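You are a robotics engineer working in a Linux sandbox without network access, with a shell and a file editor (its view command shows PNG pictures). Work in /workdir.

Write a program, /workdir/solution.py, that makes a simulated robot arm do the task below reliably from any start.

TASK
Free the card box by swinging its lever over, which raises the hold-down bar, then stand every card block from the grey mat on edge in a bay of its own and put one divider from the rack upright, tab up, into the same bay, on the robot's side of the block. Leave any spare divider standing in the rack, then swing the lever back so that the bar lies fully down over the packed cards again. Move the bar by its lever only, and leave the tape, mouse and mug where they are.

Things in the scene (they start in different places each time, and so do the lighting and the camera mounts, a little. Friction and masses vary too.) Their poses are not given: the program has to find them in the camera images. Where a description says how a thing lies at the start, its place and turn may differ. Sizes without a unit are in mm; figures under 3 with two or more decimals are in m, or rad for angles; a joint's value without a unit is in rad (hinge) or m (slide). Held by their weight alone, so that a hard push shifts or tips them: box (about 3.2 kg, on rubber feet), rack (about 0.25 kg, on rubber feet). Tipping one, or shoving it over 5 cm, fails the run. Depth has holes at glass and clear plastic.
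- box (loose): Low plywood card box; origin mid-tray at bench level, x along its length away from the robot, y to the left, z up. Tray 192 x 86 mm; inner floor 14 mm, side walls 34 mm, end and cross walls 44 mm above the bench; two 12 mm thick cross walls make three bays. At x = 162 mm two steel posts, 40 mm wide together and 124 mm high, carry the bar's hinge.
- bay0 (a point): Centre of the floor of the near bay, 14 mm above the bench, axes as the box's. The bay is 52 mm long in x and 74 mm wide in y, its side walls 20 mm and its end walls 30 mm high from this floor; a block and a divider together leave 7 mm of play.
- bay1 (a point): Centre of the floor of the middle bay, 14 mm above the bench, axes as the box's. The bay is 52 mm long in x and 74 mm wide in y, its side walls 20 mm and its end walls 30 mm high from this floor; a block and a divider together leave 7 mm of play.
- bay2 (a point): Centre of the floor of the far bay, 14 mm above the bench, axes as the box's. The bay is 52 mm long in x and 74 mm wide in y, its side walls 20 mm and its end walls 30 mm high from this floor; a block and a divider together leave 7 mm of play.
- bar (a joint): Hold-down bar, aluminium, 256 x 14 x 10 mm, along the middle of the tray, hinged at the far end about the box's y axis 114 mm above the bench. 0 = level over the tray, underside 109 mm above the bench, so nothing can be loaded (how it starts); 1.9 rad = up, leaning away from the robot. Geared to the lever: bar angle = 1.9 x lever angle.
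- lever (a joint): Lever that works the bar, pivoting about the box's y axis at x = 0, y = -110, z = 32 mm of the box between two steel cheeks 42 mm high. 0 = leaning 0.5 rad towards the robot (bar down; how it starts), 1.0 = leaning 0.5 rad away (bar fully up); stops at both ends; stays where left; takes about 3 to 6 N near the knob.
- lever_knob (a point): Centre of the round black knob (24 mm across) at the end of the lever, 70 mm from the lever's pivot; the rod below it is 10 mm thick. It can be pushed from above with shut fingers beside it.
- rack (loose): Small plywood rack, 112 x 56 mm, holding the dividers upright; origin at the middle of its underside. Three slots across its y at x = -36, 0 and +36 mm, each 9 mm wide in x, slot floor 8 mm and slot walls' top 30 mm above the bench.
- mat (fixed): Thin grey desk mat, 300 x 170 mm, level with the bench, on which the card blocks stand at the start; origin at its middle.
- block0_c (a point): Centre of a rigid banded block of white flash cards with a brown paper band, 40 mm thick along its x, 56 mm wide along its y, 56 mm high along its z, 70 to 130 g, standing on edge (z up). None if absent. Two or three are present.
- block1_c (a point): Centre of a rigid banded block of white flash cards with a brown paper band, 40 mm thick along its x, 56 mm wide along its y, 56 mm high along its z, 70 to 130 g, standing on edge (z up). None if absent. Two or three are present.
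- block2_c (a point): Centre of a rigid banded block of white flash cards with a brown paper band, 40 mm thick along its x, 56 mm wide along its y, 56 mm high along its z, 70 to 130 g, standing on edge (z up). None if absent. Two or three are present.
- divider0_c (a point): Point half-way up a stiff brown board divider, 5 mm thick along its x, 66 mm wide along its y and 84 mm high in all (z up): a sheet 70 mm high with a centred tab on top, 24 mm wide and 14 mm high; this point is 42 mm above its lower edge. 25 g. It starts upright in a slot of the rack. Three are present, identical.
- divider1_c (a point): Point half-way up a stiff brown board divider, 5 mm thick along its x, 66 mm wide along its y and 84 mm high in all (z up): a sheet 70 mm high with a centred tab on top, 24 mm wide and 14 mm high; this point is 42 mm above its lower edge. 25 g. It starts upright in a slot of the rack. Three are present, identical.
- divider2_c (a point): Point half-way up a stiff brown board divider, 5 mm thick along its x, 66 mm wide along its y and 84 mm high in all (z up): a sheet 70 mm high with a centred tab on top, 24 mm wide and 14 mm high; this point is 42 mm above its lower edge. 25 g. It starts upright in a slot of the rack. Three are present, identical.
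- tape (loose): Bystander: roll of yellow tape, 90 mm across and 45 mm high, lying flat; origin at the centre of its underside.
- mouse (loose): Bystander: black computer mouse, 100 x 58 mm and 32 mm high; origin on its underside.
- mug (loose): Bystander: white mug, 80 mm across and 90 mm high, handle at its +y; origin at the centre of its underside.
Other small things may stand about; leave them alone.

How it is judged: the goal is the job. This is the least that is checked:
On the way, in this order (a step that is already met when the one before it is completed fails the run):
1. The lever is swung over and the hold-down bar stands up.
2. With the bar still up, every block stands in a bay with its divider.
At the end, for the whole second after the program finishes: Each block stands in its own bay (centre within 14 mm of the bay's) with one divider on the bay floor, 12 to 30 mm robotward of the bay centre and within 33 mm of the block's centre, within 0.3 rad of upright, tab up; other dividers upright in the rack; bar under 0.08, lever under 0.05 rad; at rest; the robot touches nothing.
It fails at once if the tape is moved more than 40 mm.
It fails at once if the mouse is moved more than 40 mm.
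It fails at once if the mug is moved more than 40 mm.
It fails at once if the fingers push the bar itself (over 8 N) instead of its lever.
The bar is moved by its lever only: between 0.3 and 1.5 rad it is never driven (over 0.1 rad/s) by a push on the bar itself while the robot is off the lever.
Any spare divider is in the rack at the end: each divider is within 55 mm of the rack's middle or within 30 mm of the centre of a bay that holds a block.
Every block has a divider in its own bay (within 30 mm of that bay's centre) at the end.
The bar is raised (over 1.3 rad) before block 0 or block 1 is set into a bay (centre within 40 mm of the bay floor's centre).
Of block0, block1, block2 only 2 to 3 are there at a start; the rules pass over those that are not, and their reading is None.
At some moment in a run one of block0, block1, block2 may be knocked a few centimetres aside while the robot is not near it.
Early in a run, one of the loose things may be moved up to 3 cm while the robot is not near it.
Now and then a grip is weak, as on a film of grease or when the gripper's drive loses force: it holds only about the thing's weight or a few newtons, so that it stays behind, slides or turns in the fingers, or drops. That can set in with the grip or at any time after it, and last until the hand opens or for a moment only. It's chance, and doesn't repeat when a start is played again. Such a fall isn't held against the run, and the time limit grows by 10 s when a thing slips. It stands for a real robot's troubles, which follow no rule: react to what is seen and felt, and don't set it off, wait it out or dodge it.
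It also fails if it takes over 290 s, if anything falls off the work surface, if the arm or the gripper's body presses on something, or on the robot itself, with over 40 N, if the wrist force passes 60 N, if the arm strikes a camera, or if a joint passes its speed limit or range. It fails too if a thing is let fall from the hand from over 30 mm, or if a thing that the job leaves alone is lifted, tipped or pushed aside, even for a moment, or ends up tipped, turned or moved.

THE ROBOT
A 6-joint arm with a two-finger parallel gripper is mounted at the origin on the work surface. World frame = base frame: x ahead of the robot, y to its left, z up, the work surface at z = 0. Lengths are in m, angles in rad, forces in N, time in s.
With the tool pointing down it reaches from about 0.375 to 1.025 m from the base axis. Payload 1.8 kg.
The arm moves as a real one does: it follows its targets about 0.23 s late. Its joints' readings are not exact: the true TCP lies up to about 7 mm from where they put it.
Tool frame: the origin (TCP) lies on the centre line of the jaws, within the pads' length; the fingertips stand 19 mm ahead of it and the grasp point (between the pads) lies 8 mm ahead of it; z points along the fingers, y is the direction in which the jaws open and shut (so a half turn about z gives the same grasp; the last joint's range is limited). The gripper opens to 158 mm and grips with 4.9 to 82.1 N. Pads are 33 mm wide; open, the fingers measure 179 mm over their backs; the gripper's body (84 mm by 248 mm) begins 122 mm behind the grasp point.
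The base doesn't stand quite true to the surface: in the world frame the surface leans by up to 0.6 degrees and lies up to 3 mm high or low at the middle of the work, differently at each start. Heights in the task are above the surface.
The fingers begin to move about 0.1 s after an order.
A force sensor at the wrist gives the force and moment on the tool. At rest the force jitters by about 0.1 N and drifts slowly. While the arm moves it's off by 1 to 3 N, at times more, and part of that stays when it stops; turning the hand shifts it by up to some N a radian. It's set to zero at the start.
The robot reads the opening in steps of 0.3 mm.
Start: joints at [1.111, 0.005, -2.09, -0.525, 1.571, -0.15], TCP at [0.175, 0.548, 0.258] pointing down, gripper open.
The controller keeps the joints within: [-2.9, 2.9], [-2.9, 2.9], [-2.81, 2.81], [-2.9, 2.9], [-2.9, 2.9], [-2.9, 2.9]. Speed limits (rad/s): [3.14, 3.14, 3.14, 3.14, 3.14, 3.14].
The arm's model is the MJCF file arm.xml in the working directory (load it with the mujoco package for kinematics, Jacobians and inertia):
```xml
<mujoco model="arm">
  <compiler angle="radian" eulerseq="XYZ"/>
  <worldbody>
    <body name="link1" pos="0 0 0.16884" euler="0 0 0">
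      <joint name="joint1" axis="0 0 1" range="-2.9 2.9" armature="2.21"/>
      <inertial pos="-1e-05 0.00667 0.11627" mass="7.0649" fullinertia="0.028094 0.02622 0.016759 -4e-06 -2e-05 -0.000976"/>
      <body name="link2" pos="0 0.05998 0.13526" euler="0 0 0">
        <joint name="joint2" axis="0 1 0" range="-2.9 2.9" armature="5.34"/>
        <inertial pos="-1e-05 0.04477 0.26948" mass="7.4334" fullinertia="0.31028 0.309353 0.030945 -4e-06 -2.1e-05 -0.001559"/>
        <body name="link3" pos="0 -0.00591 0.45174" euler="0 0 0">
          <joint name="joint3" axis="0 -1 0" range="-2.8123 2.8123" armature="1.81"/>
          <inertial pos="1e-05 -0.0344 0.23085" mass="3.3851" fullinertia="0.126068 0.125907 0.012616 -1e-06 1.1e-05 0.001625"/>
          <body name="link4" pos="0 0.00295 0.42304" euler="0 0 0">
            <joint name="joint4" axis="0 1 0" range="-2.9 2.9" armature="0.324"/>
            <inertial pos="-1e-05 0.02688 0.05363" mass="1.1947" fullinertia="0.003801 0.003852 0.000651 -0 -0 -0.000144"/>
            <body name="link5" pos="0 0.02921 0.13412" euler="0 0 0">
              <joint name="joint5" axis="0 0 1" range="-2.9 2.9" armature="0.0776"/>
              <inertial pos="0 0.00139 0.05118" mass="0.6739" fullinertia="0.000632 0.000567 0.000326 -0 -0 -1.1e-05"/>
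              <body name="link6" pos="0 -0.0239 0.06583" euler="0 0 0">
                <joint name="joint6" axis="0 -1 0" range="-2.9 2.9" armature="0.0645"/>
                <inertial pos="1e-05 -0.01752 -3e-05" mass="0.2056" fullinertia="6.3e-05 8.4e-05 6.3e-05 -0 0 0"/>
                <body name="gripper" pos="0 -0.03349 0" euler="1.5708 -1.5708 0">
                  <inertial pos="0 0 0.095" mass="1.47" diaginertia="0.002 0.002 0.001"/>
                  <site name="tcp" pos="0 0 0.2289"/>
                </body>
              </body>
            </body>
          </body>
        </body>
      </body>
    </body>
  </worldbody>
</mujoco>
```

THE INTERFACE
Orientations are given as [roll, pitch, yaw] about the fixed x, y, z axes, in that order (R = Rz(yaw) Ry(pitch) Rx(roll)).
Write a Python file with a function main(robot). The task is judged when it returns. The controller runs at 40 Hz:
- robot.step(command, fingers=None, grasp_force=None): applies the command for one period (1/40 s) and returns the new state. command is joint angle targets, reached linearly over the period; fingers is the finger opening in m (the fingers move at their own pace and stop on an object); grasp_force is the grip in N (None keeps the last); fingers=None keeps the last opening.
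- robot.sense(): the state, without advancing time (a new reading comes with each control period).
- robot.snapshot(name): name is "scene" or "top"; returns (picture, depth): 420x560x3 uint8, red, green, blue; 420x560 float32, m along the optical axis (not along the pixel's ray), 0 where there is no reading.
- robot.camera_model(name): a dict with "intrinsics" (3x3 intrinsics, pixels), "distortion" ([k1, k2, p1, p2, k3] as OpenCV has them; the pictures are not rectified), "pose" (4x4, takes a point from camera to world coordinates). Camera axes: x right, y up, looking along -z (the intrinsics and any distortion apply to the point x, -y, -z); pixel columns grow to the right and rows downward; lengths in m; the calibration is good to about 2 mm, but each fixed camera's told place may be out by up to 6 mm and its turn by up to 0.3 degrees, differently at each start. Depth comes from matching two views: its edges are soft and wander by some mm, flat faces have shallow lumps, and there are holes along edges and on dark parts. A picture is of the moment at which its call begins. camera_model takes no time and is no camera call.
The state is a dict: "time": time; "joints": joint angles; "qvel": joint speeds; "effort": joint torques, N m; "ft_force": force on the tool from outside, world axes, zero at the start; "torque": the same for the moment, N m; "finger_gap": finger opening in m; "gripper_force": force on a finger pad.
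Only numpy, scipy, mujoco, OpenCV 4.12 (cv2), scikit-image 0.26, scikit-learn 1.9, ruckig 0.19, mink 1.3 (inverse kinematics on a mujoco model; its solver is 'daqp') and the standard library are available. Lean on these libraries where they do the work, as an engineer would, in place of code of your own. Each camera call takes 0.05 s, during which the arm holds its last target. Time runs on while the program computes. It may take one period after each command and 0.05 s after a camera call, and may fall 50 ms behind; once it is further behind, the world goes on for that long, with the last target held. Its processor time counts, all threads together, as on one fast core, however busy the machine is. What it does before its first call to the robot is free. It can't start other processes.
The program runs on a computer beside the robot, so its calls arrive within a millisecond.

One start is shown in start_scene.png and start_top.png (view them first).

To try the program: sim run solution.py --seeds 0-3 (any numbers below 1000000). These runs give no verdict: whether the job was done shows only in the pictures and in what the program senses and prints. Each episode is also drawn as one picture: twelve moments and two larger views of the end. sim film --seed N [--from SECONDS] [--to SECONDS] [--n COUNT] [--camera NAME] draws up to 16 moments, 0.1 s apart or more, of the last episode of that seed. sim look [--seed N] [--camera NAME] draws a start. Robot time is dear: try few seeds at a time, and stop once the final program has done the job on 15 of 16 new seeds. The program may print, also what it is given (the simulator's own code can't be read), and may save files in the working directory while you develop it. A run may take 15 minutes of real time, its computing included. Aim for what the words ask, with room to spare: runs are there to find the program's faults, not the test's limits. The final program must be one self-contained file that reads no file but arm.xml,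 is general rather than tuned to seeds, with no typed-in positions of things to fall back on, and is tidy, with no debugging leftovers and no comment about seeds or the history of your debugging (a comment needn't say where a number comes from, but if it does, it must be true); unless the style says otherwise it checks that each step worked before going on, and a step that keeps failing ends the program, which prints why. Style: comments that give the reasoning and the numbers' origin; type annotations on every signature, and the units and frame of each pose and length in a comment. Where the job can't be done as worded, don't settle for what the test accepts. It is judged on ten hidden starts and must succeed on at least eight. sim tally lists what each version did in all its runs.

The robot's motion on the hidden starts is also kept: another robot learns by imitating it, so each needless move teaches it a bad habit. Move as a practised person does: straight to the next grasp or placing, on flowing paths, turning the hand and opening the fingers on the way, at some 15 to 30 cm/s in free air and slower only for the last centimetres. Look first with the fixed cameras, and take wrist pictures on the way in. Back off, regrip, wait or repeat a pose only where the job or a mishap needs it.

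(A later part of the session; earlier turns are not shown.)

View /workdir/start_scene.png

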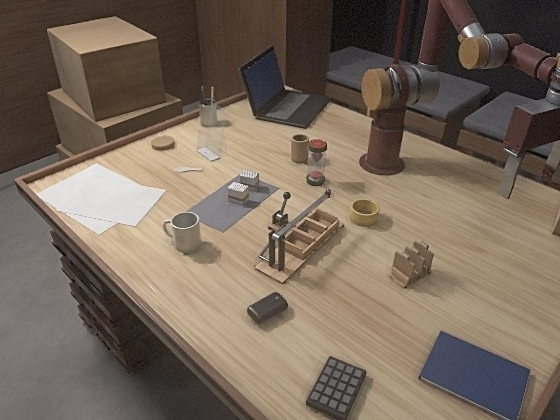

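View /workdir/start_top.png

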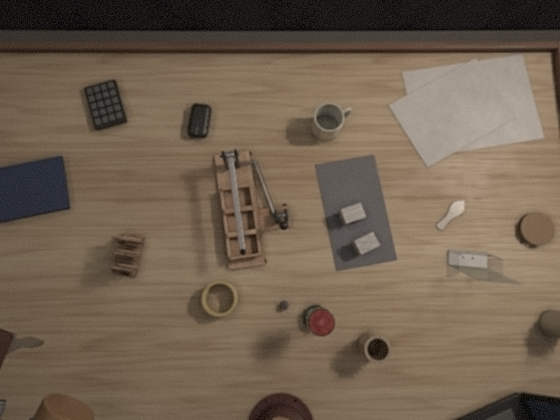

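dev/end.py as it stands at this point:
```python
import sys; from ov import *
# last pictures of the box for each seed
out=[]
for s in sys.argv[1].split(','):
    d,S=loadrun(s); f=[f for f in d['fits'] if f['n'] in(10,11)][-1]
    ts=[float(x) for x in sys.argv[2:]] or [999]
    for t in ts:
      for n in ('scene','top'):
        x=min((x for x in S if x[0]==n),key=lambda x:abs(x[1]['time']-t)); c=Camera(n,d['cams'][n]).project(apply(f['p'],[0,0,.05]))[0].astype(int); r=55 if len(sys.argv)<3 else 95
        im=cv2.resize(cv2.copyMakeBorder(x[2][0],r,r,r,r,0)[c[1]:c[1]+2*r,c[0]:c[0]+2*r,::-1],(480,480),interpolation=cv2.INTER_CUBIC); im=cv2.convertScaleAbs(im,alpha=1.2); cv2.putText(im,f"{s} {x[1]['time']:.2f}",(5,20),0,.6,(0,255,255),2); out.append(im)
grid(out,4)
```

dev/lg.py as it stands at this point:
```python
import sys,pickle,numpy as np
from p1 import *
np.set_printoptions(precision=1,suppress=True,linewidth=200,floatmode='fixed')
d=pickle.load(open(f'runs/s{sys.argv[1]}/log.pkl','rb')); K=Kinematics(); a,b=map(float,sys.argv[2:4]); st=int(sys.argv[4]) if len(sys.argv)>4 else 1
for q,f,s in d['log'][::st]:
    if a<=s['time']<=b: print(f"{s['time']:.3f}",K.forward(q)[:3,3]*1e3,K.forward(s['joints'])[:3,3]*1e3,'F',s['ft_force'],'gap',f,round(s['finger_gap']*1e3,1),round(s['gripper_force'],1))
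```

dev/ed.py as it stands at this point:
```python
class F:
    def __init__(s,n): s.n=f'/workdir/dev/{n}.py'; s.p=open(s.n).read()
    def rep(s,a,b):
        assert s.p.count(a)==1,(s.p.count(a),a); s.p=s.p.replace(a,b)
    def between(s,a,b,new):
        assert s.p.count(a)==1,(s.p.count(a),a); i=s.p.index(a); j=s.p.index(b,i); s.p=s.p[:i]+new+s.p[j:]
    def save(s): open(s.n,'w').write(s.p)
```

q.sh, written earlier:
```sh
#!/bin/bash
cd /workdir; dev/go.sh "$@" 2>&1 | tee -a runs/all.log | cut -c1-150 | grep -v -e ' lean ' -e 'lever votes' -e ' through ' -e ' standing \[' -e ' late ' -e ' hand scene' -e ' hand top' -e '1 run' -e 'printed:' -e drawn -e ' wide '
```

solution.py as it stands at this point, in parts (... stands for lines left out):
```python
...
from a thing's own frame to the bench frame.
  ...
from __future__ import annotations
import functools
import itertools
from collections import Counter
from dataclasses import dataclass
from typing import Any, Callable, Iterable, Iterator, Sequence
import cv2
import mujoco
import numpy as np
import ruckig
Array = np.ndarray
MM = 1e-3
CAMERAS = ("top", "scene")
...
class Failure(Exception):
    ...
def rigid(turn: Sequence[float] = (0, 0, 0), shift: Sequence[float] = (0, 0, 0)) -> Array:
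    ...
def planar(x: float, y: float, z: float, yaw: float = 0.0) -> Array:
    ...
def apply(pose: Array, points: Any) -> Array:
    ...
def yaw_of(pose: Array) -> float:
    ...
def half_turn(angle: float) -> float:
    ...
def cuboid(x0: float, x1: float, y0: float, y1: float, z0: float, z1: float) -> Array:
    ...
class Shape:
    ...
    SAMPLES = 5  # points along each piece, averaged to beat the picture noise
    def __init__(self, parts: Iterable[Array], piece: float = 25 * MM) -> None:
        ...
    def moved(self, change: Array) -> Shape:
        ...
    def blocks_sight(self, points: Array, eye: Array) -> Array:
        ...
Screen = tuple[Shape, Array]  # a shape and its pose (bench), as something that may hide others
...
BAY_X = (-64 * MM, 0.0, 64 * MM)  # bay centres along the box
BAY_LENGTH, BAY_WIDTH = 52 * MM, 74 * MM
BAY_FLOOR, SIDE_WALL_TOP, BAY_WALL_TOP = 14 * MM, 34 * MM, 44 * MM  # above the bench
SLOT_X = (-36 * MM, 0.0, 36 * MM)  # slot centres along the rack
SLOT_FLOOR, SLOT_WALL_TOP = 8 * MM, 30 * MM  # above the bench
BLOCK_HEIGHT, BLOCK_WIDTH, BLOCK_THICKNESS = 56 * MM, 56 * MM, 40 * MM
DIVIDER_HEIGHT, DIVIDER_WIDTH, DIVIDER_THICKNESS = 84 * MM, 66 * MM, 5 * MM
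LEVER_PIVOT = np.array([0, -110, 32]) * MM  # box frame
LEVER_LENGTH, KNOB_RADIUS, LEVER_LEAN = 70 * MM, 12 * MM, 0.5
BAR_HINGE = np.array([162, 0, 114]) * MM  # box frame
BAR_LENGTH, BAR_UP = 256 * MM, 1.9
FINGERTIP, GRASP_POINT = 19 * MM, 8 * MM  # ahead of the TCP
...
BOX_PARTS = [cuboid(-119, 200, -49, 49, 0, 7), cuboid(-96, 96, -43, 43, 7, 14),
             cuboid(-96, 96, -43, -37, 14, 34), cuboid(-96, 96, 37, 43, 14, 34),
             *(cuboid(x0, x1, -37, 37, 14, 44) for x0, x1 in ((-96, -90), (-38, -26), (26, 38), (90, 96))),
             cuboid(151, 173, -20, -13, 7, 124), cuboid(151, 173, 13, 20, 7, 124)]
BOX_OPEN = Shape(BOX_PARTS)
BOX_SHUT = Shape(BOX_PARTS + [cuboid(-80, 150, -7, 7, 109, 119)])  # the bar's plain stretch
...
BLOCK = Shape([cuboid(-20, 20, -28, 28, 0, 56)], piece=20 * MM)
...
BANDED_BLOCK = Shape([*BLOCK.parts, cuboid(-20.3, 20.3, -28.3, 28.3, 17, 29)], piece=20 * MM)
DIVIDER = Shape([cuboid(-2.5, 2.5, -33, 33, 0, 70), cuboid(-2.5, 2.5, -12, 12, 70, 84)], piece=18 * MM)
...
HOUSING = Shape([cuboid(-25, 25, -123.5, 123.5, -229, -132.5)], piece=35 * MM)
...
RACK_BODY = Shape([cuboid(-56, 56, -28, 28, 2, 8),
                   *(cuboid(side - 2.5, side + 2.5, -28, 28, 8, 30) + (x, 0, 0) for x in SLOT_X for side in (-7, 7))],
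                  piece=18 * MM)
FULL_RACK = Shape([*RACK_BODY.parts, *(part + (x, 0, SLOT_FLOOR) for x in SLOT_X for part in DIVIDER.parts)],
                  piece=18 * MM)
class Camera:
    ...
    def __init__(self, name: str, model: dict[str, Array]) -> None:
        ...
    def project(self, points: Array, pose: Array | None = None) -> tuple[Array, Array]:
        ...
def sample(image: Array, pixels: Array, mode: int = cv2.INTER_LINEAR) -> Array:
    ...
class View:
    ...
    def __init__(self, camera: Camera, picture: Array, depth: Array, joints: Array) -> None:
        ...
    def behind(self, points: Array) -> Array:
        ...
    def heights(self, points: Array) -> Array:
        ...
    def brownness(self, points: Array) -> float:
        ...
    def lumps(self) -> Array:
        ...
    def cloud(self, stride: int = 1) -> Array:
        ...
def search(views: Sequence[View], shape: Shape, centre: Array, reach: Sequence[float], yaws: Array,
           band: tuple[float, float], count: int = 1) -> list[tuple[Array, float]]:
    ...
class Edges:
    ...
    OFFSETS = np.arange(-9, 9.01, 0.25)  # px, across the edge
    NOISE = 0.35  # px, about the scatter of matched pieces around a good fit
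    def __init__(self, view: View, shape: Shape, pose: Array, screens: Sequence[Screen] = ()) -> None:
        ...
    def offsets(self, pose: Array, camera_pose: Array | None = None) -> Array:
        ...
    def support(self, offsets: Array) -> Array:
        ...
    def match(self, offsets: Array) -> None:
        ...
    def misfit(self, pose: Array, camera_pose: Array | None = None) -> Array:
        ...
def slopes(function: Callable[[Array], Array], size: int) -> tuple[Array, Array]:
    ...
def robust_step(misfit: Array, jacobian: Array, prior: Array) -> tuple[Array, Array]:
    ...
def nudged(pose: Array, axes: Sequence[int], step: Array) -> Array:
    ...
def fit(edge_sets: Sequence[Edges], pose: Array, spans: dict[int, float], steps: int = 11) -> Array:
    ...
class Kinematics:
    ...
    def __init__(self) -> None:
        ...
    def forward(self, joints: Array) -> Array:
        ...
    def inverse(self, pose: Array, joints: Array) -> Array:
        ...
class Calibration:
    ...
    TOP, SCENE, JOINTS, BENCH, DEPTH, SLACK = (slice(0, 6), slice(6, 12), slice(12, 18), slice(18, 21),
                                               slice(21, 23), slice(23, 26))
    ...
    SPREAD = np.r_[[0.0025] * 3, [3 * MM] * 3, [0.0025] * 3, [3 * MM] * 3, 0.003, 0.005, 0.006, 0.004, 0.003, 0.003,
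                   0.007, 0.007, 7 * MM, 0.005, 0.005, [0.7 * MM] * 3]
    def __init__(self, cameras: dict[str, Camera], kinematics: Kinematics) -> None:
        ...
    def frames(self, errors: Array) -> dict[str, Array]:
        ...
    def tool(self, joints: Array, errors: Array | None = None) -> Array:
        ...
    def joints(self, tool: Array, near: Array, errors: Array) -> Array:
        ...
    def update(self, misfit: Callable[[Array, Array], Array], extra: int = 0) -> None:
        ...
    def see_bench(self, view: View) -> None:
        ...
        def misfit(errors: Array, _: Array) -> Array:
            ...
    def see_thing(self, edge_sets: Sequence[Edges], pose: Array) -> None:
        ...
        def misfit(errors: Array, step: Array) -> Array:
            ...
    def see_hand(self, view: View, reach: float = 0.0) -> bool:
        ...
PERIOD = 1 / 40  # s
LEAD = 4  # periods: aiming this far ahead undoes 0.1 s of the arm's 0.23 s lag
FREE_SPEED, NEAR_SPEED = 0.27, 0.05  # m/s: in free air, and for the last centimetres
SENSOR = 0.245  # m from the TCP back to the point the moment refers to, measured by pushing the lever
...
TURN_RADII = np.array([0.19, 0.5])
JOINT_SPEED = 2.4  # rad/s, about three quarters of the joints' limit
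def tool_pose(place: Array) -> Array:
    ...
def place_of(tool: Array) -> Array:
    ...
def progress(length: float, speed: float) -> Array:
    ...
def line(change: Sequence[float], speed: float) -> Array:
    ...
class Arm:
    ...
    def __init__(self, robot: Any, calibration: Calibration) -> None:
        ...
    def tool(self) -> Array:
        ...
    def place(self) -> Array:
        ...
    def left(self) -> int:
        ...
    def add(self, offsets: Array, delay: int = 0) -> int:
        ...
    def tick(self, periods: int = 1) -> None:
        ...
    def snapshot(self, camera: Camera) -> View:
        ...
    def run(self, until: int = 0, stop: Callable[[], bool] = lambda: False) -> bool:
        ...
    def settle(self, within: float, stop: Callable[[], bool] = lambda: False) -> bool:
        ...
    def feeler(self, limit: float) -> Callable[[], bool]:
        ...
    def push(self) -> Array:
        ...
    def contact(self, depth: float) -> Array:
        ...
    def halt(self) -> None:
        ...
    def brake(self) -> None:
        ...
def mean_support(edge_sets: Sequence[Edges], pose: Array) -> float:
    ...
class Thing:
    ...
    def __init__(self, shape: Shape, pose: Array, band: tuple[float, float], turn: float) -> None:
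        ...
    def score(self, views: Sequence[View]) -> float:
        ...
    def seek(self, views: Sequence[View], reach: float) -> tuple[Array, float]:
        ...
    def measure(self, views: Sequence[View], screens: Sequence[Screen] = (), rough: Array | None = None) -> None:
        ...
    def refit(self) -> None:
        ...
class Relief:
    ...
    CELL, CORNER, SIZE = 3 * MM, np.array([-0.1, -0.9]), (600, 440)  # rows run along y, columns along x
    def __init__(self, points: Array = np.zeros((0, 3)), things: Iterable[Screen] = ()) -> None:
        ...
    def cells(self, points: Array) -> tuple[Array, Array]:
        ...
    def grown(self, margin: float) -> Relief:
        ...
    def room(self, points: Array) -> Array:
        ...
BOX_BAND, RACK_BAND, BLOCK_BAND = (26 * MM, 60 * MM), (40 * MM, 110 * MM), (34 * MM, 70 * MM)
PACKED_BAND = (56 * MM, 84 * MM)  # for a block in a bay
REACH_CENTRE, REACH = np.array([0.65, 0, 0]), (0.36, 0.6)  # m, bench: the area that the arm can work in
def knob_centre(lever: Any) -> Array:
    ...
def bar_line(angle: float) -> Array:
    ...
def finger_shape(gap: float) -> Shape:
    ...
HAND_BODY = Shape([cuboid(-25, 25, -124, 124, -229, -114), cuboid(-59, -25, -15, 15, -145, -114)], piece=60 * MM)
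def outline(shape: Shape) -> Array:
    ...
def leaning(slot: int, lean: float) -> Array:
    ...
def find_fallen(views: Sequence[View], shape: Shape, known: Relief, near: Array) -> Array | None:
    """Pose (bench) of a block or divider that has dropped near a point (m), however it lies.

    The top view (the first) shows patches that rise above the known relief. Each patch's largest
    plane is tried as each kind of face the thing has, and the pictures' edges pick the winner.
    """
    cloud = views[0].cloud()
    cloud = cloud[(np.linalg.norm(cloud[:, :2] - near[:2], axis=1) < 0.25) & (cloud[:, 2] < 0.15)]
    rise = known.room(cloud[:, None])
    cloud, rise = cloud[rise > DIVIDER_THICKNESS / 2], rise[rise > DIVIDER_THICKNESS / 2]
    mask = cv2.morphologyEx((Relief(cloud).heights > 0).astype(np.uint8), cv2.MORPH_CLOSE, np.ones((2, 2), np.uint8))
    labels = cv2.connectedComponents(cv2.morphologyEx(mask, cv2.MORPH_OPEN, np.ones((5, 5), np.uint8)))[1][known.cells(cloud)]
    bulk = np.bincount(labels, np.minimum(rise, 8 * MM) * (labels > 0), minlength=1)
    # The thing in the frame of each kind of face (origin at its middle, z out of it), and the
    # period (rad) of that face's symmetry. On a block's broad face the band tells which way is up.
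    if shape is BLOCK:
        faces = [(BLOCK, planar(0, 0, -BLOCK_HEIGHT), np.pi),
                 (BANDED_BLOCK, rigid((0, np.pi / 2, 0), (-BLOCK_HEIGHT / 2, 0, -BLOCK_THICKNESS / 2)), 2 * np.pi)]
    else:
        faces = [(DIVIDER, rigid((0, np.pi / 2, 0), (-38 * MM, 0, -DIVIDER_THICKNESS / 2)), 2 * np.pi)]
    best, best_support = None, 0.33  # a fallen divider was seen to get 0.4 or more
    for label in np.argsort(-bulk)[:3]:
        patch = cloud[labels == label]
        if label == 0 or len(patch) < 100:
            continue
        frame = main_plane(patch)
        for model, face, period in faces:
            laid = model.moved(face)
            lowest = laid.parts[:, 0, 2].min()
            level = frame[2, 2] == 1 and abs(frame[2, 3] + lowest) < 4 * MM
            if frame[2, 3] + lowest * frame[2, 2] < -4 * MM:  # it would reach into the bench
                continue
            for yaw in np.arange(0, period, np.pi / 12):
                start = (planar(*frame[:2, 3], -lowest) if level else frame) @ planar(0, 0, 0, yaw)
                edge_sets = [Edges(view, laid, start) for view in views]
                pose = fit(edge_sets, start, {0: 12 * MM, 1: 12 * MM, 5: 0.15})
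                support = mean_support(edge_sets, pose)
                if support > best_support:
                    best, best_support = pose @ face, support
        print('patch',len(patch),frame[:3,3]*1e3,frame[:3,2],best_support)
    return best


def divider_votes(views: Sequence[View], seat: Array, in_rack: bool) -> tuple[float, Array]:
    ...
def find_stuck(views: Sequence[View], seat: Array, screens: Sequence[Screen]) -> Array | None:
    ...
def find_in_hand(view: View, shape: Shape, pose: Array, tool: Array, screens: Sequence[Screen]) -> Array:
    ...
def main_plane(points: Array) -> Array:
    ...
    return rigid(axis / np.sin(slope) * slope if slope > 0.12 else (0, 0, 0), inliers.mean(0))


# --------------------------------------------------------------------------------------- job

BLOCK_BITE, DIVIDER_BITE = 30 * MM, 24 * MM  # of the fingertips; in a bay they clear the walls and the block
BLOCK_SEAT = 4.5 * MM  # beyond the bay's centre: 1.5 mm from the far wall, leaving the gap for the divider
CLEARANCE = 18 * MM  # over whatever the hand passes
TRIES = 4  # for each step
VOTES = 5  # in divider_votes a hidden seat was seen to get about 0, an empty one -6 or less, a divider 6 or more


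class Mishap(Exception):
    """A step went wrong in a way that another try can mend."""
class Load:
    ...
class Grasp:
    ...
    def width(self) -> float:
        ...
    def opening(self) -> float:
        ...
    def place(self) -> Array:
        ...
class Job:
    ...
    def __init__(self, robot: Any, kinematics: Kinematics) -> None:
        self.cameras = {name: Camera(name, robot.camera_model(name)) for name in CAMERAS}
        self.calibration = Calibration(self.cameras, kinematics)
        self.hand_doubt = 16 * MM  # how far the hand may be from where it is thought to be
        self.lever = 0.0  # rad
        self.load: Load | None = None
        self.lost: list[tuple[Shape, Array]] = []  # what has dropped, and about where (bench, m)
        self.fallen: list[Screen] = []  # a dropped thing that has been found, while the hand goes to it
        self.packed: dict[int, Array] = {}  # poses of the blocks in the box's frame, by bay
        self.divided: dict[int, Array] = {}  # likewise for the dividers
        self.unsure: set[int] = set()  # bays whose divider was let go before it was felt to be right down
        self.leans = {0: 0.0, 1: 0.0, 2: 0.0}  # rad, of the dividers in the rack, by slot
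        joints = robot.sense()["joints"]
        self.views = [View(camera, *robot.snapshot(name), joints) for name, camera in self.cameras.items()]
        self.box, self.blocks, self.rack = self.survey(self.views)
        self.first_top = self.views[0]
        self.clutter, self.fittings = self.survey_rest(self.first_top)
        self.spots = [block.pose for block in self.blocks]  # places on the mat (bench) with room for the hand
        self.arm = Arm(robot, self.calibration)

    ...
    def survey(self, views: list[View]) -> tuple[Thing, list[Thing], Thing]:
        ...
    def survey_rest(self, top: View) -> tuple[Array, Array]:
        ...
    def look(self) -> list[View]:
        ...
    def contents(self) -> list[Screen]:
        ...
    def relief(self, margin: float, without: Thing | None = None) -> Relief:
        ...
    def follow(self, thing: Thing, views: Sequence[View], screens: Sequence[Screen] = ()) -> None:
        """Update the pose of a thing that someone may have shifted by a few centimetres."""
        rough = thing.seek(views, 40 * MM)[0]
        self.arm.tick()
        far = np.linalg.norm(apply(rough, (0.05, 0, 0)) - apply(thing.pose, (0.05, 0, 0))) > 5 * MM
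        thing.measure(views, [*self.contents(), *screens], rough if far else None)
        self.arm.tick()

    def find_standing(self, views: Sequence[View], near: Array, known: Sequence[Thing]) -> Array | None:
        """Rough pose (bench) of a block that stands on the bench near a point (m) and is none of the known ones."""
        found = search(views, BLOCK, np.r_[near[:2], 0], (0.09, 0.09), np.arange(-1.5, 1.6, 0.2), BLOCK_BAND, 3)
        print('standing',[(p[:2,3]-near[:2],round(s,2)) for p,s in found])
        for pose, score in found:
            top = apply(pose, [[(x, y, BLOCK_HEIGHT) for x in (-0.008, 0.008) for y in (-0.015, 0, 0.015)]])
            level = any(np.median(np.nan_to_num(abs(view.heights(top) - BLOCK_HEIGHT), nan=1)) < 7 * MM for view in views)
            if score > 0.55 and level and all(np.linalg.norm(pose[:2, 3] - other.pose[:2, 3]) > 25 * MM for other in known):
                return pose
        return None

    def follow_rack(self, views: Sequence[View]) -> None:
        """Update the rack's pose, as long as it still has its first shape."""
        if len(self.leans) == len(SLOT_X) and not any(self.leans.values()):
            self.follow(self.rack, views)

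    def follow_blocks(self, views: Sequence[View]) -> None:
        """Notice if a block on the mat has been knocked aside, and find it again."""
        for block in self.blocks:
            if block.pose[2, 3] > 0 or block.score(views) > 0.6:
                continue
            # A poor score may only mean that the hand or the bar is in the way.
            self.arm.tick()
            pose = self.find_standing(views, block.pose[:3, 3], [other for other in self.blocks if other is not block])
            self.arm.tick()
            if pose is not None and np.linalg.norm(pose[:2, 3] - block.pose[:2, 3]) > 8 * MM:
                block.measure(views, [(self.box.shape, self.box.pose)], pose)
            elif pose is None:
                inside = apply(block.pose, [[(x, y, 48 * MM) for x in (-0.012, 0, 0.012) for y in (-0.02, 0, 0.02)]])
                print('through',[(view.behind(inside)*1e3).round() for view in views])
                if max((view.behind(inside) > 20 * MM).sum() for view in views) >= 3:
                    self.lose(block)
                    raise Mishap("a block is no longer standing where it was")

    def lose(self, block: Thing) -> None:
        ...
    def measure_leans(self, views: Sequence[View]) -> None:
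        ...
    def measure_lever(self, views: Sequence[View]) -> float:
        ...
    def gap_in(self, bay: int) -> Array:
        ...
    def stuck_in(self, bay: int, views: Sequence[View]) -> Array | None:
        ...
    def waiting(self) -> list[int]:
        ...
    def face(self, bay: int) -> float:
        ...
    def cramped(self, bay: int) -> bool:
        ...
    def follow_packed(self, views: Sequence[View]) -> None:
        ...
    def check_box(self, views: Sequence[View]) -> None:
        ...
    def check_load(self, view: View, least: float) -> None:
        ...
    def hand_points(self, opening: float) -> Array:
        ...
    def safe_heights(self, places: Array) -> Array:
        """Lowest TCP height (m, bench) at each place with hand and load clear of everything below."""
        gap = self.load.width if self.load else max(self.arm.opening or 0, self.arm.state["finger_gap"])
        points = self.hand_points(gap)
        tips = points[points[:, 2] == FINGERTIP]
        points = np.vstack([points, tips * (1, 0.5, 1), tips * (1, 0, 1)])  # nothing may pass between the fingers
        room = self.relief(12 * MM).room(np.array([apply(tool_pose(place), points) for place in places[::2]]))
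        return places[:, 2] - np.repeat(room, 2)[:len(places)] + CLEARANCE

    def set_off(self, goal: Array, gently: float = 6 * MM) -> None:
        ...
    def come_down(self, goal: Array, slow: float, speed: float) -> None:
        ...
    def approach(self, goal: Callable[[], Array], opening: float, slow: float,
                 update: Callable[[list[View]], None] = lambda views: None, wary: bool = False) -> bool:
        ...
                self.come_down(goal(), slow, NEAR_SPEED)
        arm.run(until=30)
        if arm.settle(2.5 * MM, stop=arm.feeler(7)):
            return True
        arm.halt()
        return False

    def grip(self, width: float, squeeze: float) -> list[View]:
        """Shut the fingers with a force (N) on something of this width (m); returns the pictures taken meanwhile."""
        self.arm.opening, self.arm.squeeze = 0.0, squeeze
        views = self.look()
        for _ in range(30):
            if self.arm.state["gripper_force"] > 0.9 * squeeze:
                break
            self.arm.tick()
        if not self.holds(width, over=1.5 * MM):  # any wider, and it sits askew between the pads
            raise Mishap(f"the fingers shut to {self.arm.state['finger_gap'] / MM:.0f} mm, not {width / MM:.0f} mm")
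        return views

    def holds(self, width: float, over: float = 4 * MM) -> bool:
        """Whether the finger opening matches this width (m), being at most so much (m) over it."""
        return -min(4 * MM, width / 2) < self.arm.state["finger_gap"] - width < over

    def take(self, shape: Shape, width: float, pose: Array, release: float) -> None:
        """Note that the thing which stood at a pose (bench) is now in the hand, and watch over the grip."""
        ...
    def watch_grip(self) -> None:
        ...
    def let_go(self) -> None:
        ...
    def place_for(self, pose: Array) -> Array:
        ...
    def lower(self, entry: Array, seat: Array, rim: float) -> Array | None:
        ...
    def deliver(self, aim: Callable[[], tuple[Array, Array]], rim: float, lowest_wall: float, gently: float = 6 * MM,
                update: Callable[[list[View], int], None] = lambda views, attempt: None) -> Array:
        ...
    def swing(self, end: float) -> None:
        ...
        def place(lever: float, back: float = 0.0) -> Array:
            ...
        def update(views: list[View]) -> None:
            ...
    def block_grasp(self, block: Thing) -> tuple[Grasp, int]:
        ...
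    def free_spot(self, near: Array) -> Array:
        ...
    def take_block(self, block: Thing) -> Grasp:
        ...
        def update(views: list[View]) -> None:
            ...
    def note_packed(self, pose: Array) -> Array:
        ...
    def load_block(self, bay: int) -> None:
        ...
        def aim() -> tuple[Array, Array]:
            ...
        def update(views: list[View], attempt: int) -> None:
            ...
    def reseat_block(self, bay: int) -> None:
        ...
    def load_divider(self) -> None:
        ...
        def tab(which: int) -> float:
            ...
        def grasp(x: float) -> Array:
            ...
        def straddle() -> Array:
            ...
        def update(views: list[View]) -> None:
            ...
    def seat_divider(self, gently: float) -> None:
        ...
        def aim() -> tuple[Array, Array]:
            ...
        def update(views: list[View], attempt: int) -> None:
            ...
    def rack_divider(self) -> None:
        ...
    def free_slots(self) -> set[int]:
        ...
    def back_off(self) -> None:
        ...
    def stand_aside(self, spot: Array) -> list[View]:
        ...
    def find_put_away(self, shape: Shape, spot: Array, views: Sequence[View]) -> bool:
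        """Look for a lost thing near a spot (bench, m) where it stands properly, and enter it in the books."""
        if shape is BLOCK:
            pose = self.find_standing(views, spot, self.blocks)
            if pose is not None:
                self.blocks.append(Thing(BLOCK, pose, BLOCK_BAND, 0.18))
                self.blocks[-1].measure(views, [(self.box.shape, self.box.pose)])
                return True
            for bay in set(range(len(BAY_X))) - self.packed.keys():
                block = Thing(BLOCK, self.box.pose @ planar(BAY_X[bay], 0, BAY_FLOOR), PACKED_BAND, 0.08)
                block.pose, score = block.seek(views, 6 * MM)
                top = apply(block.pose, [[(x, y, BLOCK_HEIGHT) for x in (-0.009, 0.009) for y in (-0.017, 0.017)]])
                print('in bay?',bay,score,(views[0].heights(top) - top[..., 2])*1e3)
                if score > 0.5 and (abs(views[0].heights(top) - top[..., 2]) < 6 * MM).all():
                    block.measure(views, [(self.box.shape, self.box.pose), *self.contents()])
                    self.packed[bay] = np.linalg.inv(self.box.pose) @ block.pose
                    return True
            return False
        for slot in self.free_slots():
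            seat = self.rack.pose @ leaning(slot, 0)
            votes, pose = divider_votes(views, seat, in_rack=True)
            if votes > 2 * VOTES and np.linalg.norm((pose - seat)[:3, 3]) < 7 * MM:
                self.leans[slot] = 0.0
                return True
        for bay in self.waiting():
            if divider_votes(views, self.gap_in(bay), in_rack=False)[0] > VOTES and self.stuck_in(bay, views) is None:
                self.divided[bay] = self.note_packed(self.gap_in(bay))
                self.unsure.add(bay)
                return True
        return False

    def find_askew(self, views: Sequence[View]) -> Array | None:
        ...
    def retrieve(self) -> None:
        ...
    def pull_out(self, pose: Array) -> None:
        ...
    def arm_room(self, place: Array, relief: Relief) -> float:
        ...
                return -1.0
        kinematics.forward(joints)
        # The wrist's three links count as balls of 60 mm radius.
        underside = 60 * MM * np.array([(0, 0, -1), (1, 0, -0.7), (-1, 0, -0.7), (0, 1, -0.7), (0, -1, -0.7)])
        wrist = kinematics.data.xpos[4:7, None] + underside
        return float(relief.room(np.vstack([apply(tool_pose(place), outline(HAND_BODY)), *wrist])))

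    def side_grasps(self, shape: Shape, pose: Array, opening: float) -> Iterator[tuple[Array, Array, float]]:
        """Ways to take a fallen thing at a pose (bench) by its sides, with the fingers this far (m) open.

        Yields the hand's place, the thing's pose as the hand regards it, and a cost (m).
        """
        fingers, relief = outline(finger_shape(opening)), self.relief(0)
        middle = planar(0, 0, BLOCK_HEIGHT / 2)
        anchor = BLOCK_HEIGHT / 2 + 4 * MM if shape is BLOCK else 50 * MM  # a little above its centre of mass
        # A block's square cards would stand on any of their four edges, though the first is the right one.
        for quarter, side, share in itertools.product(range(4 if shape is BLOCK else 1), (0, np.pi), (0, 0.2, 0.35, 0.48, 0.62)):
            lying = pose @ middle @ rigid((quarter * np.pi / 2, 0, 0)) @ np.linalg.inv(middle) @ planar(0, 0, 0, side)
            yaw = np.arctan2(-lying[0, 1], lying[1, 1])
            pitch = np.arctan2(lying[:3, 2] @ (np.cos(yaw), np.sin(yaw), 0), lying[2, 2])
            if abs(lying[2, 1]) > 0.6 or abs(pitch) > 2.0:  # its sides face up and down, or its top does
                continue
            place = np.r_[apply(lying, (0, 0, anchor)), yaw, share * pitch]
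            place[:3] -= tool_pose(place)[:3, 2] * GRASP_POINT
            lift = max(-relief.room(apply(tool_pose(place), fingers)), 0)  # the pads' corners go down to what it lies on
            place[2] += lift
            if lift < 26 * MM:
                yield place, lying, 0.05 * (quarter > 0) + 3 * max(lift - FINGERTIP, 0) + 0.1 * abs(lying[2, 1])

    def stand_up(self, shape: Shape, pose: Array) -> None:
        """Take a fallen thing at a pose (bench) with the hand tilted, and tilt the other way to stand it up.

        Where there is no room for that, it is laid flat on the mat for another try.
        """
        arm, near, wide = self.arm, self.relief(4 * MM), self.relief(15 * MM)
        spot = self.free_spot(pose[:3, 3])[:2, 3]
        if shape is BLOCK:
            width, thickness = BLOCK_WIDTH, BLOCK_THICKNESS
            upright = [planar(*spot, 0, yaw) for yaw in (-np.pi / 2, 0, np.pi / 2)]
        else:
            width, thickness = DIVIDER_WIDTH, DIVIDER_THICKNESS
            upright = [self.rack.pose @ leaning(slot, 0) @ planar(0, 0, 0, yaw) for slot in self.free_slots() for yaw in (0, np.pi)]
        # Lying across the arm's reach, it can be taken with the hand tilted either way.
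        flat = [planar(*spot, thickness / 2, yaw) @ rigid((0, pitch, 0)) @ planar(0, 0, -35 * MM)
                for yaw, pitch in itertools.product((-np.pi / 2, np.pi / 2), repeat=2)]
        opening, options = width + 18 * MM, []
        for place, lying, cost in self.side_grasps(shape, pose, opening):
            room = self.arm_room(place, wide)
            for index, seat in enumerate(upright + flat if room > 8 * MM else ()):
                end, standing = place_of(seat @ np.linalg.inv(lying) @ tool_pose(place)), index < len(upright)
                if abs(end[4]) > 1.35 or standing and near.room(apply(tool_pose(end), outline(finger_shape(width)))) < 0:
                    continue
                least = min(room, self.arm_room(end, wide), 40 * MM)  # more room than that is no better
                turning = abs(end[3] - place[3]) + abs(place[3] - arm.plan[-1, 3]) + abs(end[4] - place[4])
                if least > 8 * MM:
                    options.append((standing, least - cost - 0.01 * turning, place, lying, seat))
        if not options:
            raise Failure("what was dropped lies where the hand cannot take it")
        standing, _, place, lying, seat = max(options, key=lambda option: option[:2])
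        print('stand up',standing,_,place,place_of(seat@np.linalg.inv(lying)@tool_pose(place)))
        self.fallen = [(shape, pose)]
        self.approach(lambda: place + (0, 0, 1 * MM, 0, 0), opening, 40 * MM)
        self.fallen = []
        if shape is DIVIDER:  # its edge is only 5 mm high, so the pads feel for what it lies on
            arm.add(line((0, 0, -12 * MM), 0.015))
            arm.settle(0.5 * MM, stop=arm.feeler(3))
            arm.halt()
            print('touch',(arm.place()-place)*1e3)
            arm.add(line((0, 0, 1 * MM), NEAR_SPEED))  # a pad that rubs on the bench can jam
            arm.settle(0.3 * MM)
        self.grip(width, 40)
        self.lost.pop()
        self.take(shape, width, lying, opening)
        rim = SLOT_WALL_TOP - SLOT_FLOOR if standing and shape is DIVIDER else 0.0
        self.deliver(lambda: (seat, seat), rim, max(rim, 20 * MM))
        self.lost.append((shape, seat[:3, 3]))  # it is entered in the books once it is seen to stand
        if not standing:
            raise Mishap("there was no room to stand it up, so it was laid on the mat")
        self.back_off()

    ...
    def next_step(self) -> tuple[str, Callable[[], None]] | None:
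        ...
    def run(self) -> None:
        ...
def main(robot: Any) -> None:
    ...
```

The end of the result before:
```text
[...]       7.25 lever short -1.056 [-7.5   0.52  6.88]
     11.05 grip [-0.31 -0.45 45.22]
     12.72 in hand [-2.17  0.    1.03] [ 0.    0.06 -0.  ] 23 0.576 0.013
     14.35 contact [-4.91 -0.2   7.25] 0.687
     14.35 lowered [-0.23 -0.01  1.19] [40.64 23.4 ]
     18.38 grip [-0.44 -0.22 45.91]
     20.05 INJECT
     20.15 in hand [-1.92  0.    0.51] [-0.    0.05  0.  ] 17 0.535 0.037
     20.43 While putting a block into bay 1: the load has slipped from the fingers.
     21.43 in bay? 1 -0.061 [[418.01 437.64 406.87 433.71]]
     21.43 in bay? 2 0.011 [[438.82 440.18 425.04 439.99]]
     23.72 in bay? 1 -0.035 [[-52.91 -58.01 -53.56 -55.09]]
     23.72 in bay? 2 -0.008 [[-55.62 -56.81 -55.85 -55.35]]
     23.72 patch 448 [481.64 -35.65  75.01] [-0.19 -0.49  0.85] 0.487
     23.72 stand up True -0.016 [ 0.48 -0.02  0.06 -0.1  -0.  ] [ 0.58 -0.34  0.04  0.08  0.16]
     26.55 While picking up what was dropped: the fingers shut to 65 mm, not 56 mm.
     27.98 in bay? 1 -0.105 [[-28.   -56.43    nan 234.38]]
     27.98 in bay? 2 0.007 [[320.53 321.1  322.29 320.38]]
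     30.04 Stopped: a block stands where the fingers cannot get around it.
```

```bash
cd /workdir; python - <<'E'
import pickle
print('\n'.join(l[:170] for l in pickle.load(open('runs/s34/log.pkl','rb'))['lines'] if 20<float(l[:6])))
E
python dev/end.py 34 23.6 26.1 27.8 29.9; python dev/lg.py 34 25 27.2 4
```

View /workdir/pics/a.png

```text
 20.05 INJECT
 20.15 in hand [-1.92  0.    0.51] [-0.    0.05  0.  ] 17 0.535 0.037
 20.43 While putting a block into bay 1: the load has slipped from the fingers.
 21.43 standing [(array([-0.  , -0.01]), 0.57), (array([-0.09,  0.04]), 0.49), (array([-0.01, -0.04]), 0.46)]
 21.43 in bay? 1 -0.061 [[418.01 437.64 406.87 433.71]]
 21.43 in bay? 2 0.011 [[438.82 440.18 425.04 439.99]]
 23.72 standing [(array([ 0.  , -0.01]), 0.59), (array([-0.07,  0.04]), 0.55), (array([-0.  , -0.04]), 0.54)]
 23.72 in bay? 1 -0.035 [[-52.91 -58.01 -53.56 -55.09]]
 23.72 in bay? 2 -0.008 [[-55.62 -56.81 -55.85 -55.35]]
 23.72 patch 448 [481.64 -35.65  75.01] [-0.19 -0.49  0.85] 0.487
 23.72 stand up True -0.016 [ 0.48 -0.02  0.06 -0.1  -0.  ] [ 0.58 -0.34  0.04  0.08  0.16]
 26.55 While picking up what was dropped: the fingers shut to 65 mm, not 56 mm.
 27.98 standing [(array([-0.01, -0.01]), 0.53), (array([-0.07,  0.05]), 0.52), (array([-0.01, -0.05]), 0.37)]
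 27.98 in bay? 1 -0.105 [[-28.   -56.43    nan 234.38]]
 27.98 in bay? 2 0.007 [[320.53 321.1  322.29 320.38]]
 29.99 standing [(array([-0.,  0.]), 0.57), (array([-0.01, -0.04]), 0.54), (array([-0.07,  0.05]), 0.53)]
 30.02 standing [(array([ 0.  , -0.01]), 0.56), (array([-0.01, -0.04]), 0.55), (array([-0.07,  0.05]), 0.51)]
 30.04 through [array([[-31., -30.,   6., -35., -29.,   5., -37., -28.,   2.]]), array([[-37., -22.,   6., -28., -19.,   6.,  -5., -11.,   7.]])]
 30.04 Stopped: a block stands where the fingers cannot get around it.
25.075 [485.2 -56.3 169.4] [ 477.7 -122.7  174.5] F [2.0 1.5 0.5] gap 0.07400000000000001 74.1 0.0
25.225 [488.7 -28.3 165.3] [482.6 -83.1 171.2] F [-0.1  0.0 -0.9] gap 0.07400000000000001 74.1 0.0
25.325 [489.8 -19.0 152.9] [486.7 -58.6 170.7] F [1.6 1.4 0.8] gap 0.07400000000000001 74.1 0.0
25.425 [489.9 -19.2 132.5] [490.4 -40.1 166.5] F [0.7 0.8 0.0] gap 0.07400000000000001 74.1 0.0
25.525 [489.8 -21.1 113.7] [491.9 -29.5 154.1] F [0.4 2.8 0.9] gap 0.07400000000000001 74.1 0.0
25.625 [489.9 -21.1 103.4] [491.8 -25.8 136.6] F [-0.5  1.7 -0.0] gap 0.07400000000000001 74.1 0.0
25.725 [489.9 -21.1 102.7] [490.9 -24.7 120.2] F [-1.6  0.1 -1.7] gap 0.07400000000000001 74.1 0.0
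25.825 [489.9 -21.1  97.5] [490.5 -24.2 110.7] F [-0.6  0.5 -1.5] gap 0.07400000000000001 74.1 0.0
25.925 [489.9 -21.1  92.5] [491.9 -23.9 105.9] F [ 0.8  0.2 -0.1] gap 0.07400000000000001 74.1 0.0
26.025 [489.9 -21.2  87.4] [491.2 -23.1  99.9] F [0.5 0.6 0.4] gap 0.07400000000000001 74.1 0.0
26.125 [490.0 -21.2  82.4] [490.7 -22.2  94.1] F [ 0.9 -0.2 -0.4] gap 0.07400000000000001 74.1 0.0
26.225 [490.0 -21.2  77.4] [490.6 -21.8  88.7] F [0.3 0.4 0.5] gap 0.07400000000000001 74.1 0.2
26.325 [490.0 -21.2  72.3] [491.1 -22.2  84.3] F [-6.3  2.3 12.5] gap 0.07400000000000001 74.1 5.9
26.525 [491.2 -22.2  84.2] [491.8 -25.2  81.6] F [-9.2 -2.8 17.0] gap 0.0 65.3 47.8
26.625 [491.2 -22.2  84.1] [491.0 -24.7  81.7] F [-4.3 -3.8  9.3] gap 0.08732499999999999 65.0 42.5
26.725 [491.2 -22.1  84.1] [491.0 -19.8  81.8] F [-7.0  6.2 12.2] gap 0.08732499999999999 77.4 7.7
26.825 [491.2 -22.1  84.6] [491.2 -16.4  81.7] F [-3.6  9.2  9.9] gap 0.08732499999999999 86.1 6.6
26.925 [491.2 -22.1  90.0] [491.0 -16.0  81.6] F [-3.0  9.6  8.6] gap 0.08732499999999999 87.1 5.6
27.025 [491.2 -22.1  92.6] [488.1 -21.0  81.8] F [-0.1 -2.4 -1.0] gap 0.08732499999999999 87.4 0.0
27.125 [491.1 -22.1 103.2] [488.5 -19.4  85.5] F [ 0.9  2.0 -0.7] gap 0.08732499999999999 87.4 0.0
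```

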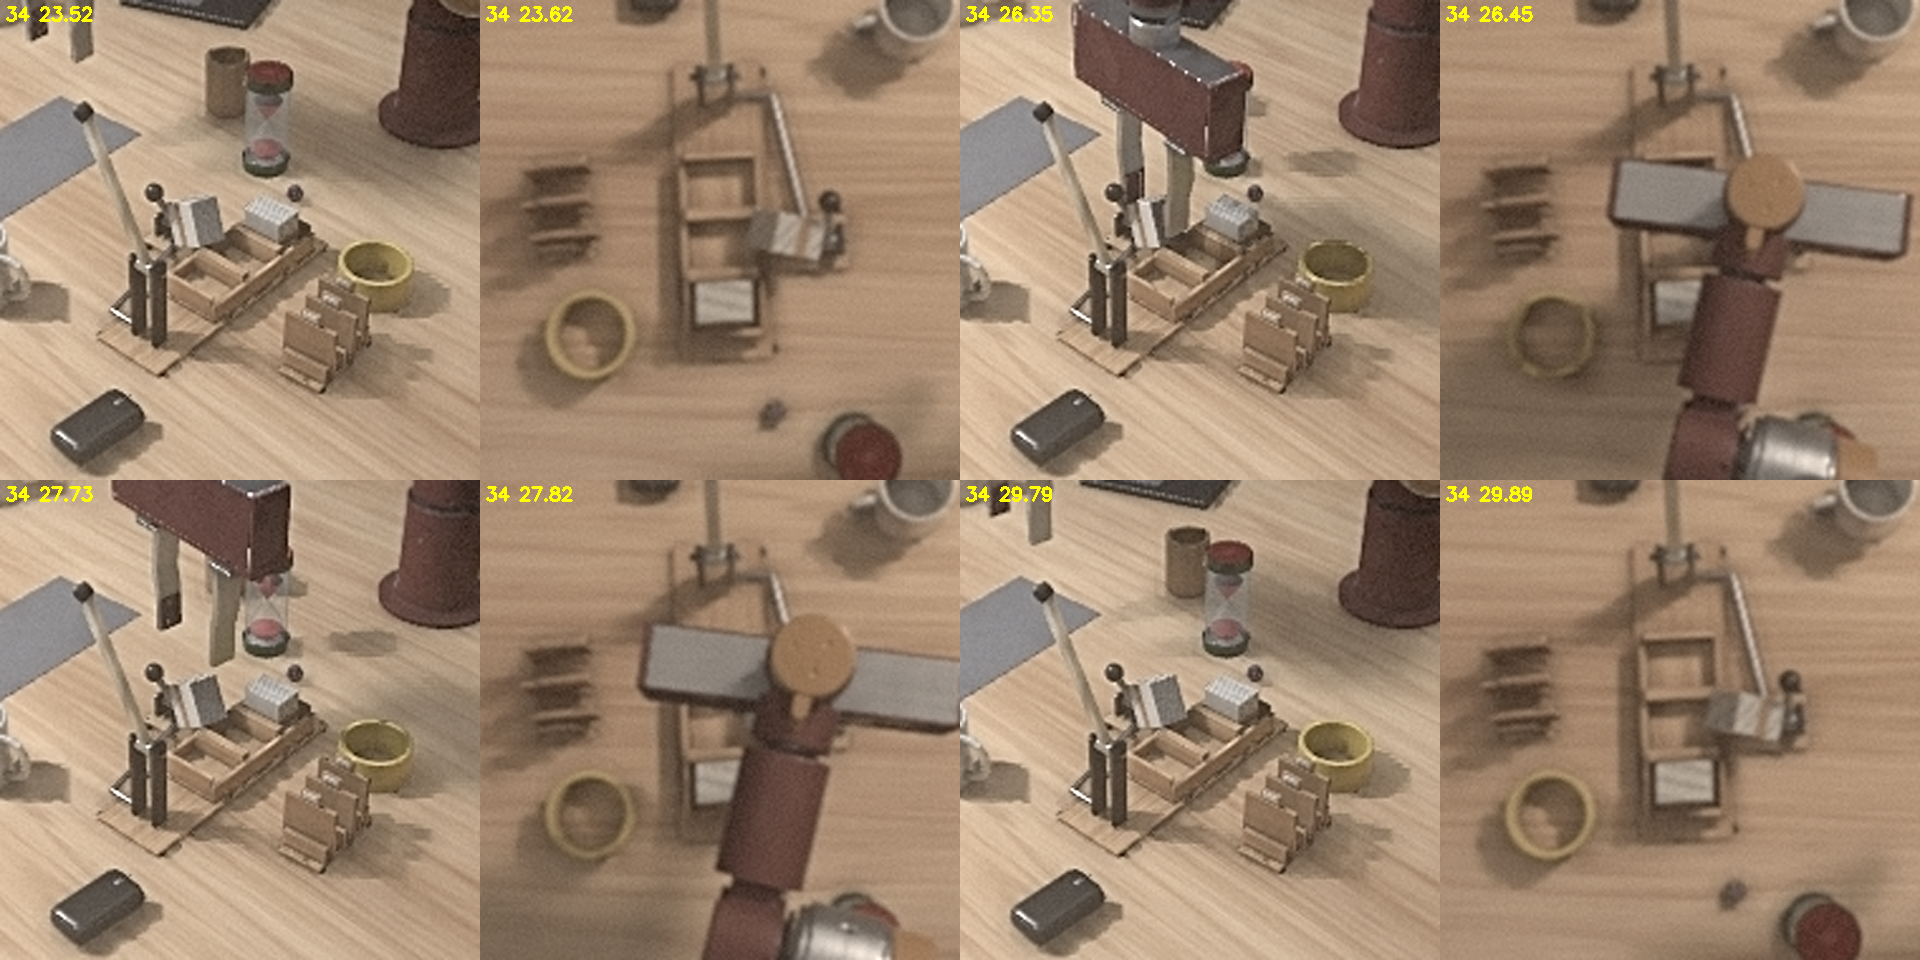

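```bash
cd /workdir/dev; python - <<'E'
from ed import F
f=F('p2')
f.between("    # The thing in the frame of each kind of face","    best, best_support = None, 0.33",'''    # The thing's pose in the frame of each kind of face (origin at its middle, z out of it).
    if shape is BLOCK:
        model = BANDED_BLOCK  # the band tells which way is up
        faces = [planar(0, 0, -BLOCK_HEIGHT), rigid((0, np.pi / 2, 0), (-BLOCK_HEIGHT / 2, 0, -BLOCK_THICKNESS / 2)),
                 rigid((np.pi / 2, 0, 0), (0, BLOCK_HEIGHT / 2, -BLOCK_WIDTH / 2))]
    else:
        model, faces = DIVIDER, [rigid((0, np.pi / 2, 0), (-38 * MM, 0, -DIVIDER_THICKNESS / 2))]
''')
f.rep("for model, face, period in faces:","for face in faces:")
f.rep("np.arange(0, period, np.pi / 12)","np.arange(0, 2 * np.pi, np.pi / 12)")
f.save()
f=F('p3')
f.between("    def find_standing(","    def follow_rack(",'''    def find_standing(self, views: Sequence[View], near: Array, block: Thing | None = None) -> Array | None:
        """Rough pose (bench) of a block that stands on the bench near a point (m): the given one, or an unknown one."""
        found = search(views, BLOCK, np.r_[near[:2], 0], (0.09, 0.09), np.arange(-1.5, 1.6, 0.2), BLOCK_BAND, 3)
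        print('standing',[(p[:2,3]-near[:2],round(s,2)) for p,s in found])
        for pose, score in found:
            top = apply(pose, [[(x, y, BLOCK_HEIGHT) for x in (-0.008, 0.008) for y in (-0.015, 0, 0.015)]])
            level = any(np.median(np.nan_to_num(abs(view.heights(top) - BLOCK_HEIGHT), nan=1)) < 7 * MM for view in views)
            if score > 0.55 and level and self.relief(3 * MM, without=block).room(top) > BLOCK_HEIGHT - 12 * MM:
                return pose
        return None

''')
f.rep("self.find_standing(views, block.pose[:3, 3], [other for other in self.blocks if other is not block])","self.find_standing(views, block.pose[:3, 3], block)")
f.rep("self.find_standing(views, spot, self.blocks)","self.find_standing(views, spot)")
f.rep("""        self.spots = [""","""        self.leeway = Relief(self.clutter).grown(MARGIN + 30 * MM)  # a bystander may yet be moved by 3 cm
        self.spots = [""")
f.rep("CLEARANCE = 18 * MM  # over whatever the hand passes","CLEARANCE, MARGIN = 18 * MM, 12 * MM  # over, and beside, whatever the hand passes")
f.rep("""        room = self.relief(12 * MM).room(np.array([apply(tool_pose(place), points) for place in places[::2]]))
""","""        points = np.array([apply(tool_pose(place), points) for place in places[::2]])
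        room = np.minimum(self.relief(MARGIN).room(points), self.leeway.room(points))
""")
f.rep('''    def grip(self, width: float, squeeze: float) -> list[View]:
        """Shut the fingers with a force (N) on something of this width (m); returns the pictures taken meanwhile."""''','''    def grip(self, width: float, squeeze: float, over: float = 1.5 * MM) -> list[View]:
        """Shut the fingers with a force (N) on something of this width (m); returns the pictures taken meanwhile.

        If they stop wider by more than so much (m), it sits askew between the pads.
        """''')
f.rep("        if not self.holds(width, over=1.5 * MM):  # any wider, and it sits askew between the pads\n","        if not self.holds(width, over):\n")
f.rep("def holds(self, width: float, over: float = 4 * MM)","def holds(self, width: float, over: float = 6 * MM)")
f.between("    def side_grasps(","    def stand_up(",'''    def fallen_grasps(self, shape: Shape, pose: Array) -> Iterator[tuple[Array, float, Array, float]]:
        """Ways to take a fallen thing at a pose (bench), so that tilting the hand can stand it up.

        Yields the hand's place, the width (m) between the pads, the thing's pose as the hand
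        regards it, and a cost (m).
        """
        relief, middle = self.relief(0), planar(0, 0, BLOCK_HEIGHT / 2)
        if shape is BLOCK:  # its square cards would stand on any of their four edges, though the first is the right one
            anchor, quarters, widths = BLOCK_HEIGHT / 2, range(4), (BLOCK_WIDTH, BLOCK_THICKNESS)
        else:  # the pads go a little above its centre of mass
            anchor, quarters, widths = 50 * MM, range(1), (DIVIDER_WIDTH,)
        for quarter, width, side, share in itertools.product(quarters, widths, (0, np.pi), (0, 0.2, 0.35, 0.48, 0.62)):
            lying = pose @ middle @ rigid((quarter * np.pi / 2, 0, 0)) @ np.linalg.inv(middle) @ planar(0, 0, 0, side)
            jaws = lying[:3, 0 if width == BLOCK_THICKNESS else 1]
            yaw = np.arctan2(-jaws[0], jaws[1])
            pitch = np.arctan2(lying[:3, 2] @ (np.cos(yaw), np.sin(yaw), 0), lying[2, 2])
            if abs(jaws[2]) > 0.45 or abs(pitch) > 2.0:  # those faces look up and down, or it is upside down
                continue
            place = np.r_[apply(lying, (0, 0, anchor)), yaw, share * pitch]
            place[:3] -= tool_pose(place)[:3, 2] * GRASP_POINT
            # The pads' corners go no lower than what it lies on.
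            lift = max(-relief.room(apply(tool_pose(place), outline(finger_shape(width + 18 * MM)))), 0)
            place[2] += lift
            if lift < 26 * MM:
                yield place, width, lying, 0.05 * (quarter > 0) + 3 * max(lift - FINGERTIP, 0) + 0.1 * abs(jaws[2])

''')
f.rep("            width, thickness = BLOCK_WIDTH, BLOCK_THICKNESS\n","            thickness = BLOCK_THICKNESS\n")
f.rep("            width, thickness = DIVIDER_WIDTH, DIVIDER_THICKNESS\n","            thickness = DIVIDER_THICKNESS\n")
f.rep("""        opening, options = width + 18 * MM, []
        for place, lying, cost in self.side_grasps(shape, pose, opening):""","""        options = []
        for place, width, lying, cost in self.fallen_grasps(shape, pose):""")
f.rep("""                end, standing = place_of(seat @ np.linalg.inv(lying) @ tool_pose(place)), index < len(upright)
                if abs(end[4]) > 1.35 or standing and near.room(apply(tool_pose(end), outline(finger_shape(width)))) < 0:
                    continue
""","""                tool, standing = seat @ np.linalg.inv(lying) @ tool_pose(place), index < len(upright)
                end = place_of(tool)
                if abs(end[4]) > 1.35 or abs(tool[2, 1]) > 0.5:  # the hand would lie too flat, or on its side
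                    continue
                if standing and near.room(apply(tool_pose(end), outline(finger_shape(width)))) < 0:
                    continue
""")
f.rep("place, lying, seat))","place, width, lying, seat))")
f.rep("        standing, _, place, lying, seat = max(options, key=lambda option: option[:2])\n","        standing, _, place, width, lying, seat = max(options, key=lambda option: option[:2])\n        opening = width + 18 * MM\n")
f.rep("self.grip(width, 40)","self.grip(width, 40, over=5 * MM)")
f.save()
E
cd ..; EXTRA=dev/x_drop.py dev/q.sh 34 | grep -v -e 'votes -'| sed -n '1,2p;12,$p'
```

```text
seed 34: ran (64.27 s, 1.57 s of it while the program computed)
  peaks (forces smoothed over 0.04 s; joint_speed as a share of its limit): {'wrist_N': 14.86, 'joint_speed': 0.64}
     20.33 INJECT
     20.43 in hand [-1.67  0.    0.41] [-0.    0.04 -0.  ] 18 0.532 0.022
     20.66 While putting a block into bay 1: the load has slipped from the fingers.
     21.66 in bay? 1 -0.077 [[410.44 435.03 342.04 440.16]]
     21.66 in bay? 2 0.017 [[439.62 439.43 415.33 440.16]]
     23.98 in bay? 1 -0.032 [[-53.87 -57.27 -55.62 -53.87]]
     23.98 in bay? 2 -0.005 [[-56.43 -55.79 -54.98 -54.15]]
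     23.98 patch 476 [480.74 -35.54  75.05] [-0.2  -0.47  0.86] 0.521
     23.98 stand up True -0.006 [ 0.49 -0.02  0.06 -1.73 -0.  ] [ 0.58 -0.35  0.03 -1.45  1.06]
     27.64 grip [24.99 -1.97 26.94]
     30.09 in hand [ 0.    5.5  -1.15] [ 0.18  0.   -0.  ] 20 0.421 0.038
     30.69 contact [-2.15  2.73 -4.05] 85.059
     30.69 lowered [-1.81  7.11 85.56] [ 503.01 -911.68]
     31.97 in hand [-0.    1.    4.09] [ 0.03 -0.   -0.  ] 22 0.491 0.105
     32.99 lowered [-0.35  0.56  0.59] None
     38.99 grip [-0.15 -0.17 45.41]
     40.79 in hand [-1.41 -0.    0.01] [-0.    0.04 -0.  ] 18 0.536 0.017
     42.87 lowered [0.53 0.01 0.92] None
     46.82 block in bay 1 [-0.95 -0.49] 0.004
     46.84 block in bay 0 [-1.84 -1.04] 0.015
     46.87 grip [-0.21  0.31 79.14]
     50.37 lowered [-0.55  0.01  1.03] None
     53.29 block in bay 0 [-1.27 -0.55] 0.007
     53.32 votes 7.313 [ 0.  0. 11.]
     53.32 grip [ 0.12 -0.39 79.67]
     56.87 lowered [-0.56 -0.11  1.05] None
     58.22 votes 7.933 [ 0. -6. 11.]
     58.22 votes 8.202 [ 0.  0. 11.]
     61.34 lever short -0.607 [ 9.17  0.58 -2.32]
     62.77 Done: the box is packed and shut. [ 1.5   3.31 -3.73 -0.25 -2.08  1.58  0.63 -1.64  3.79  0.34 -0.69 -0.19 -0.7  -0.1 ]
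```

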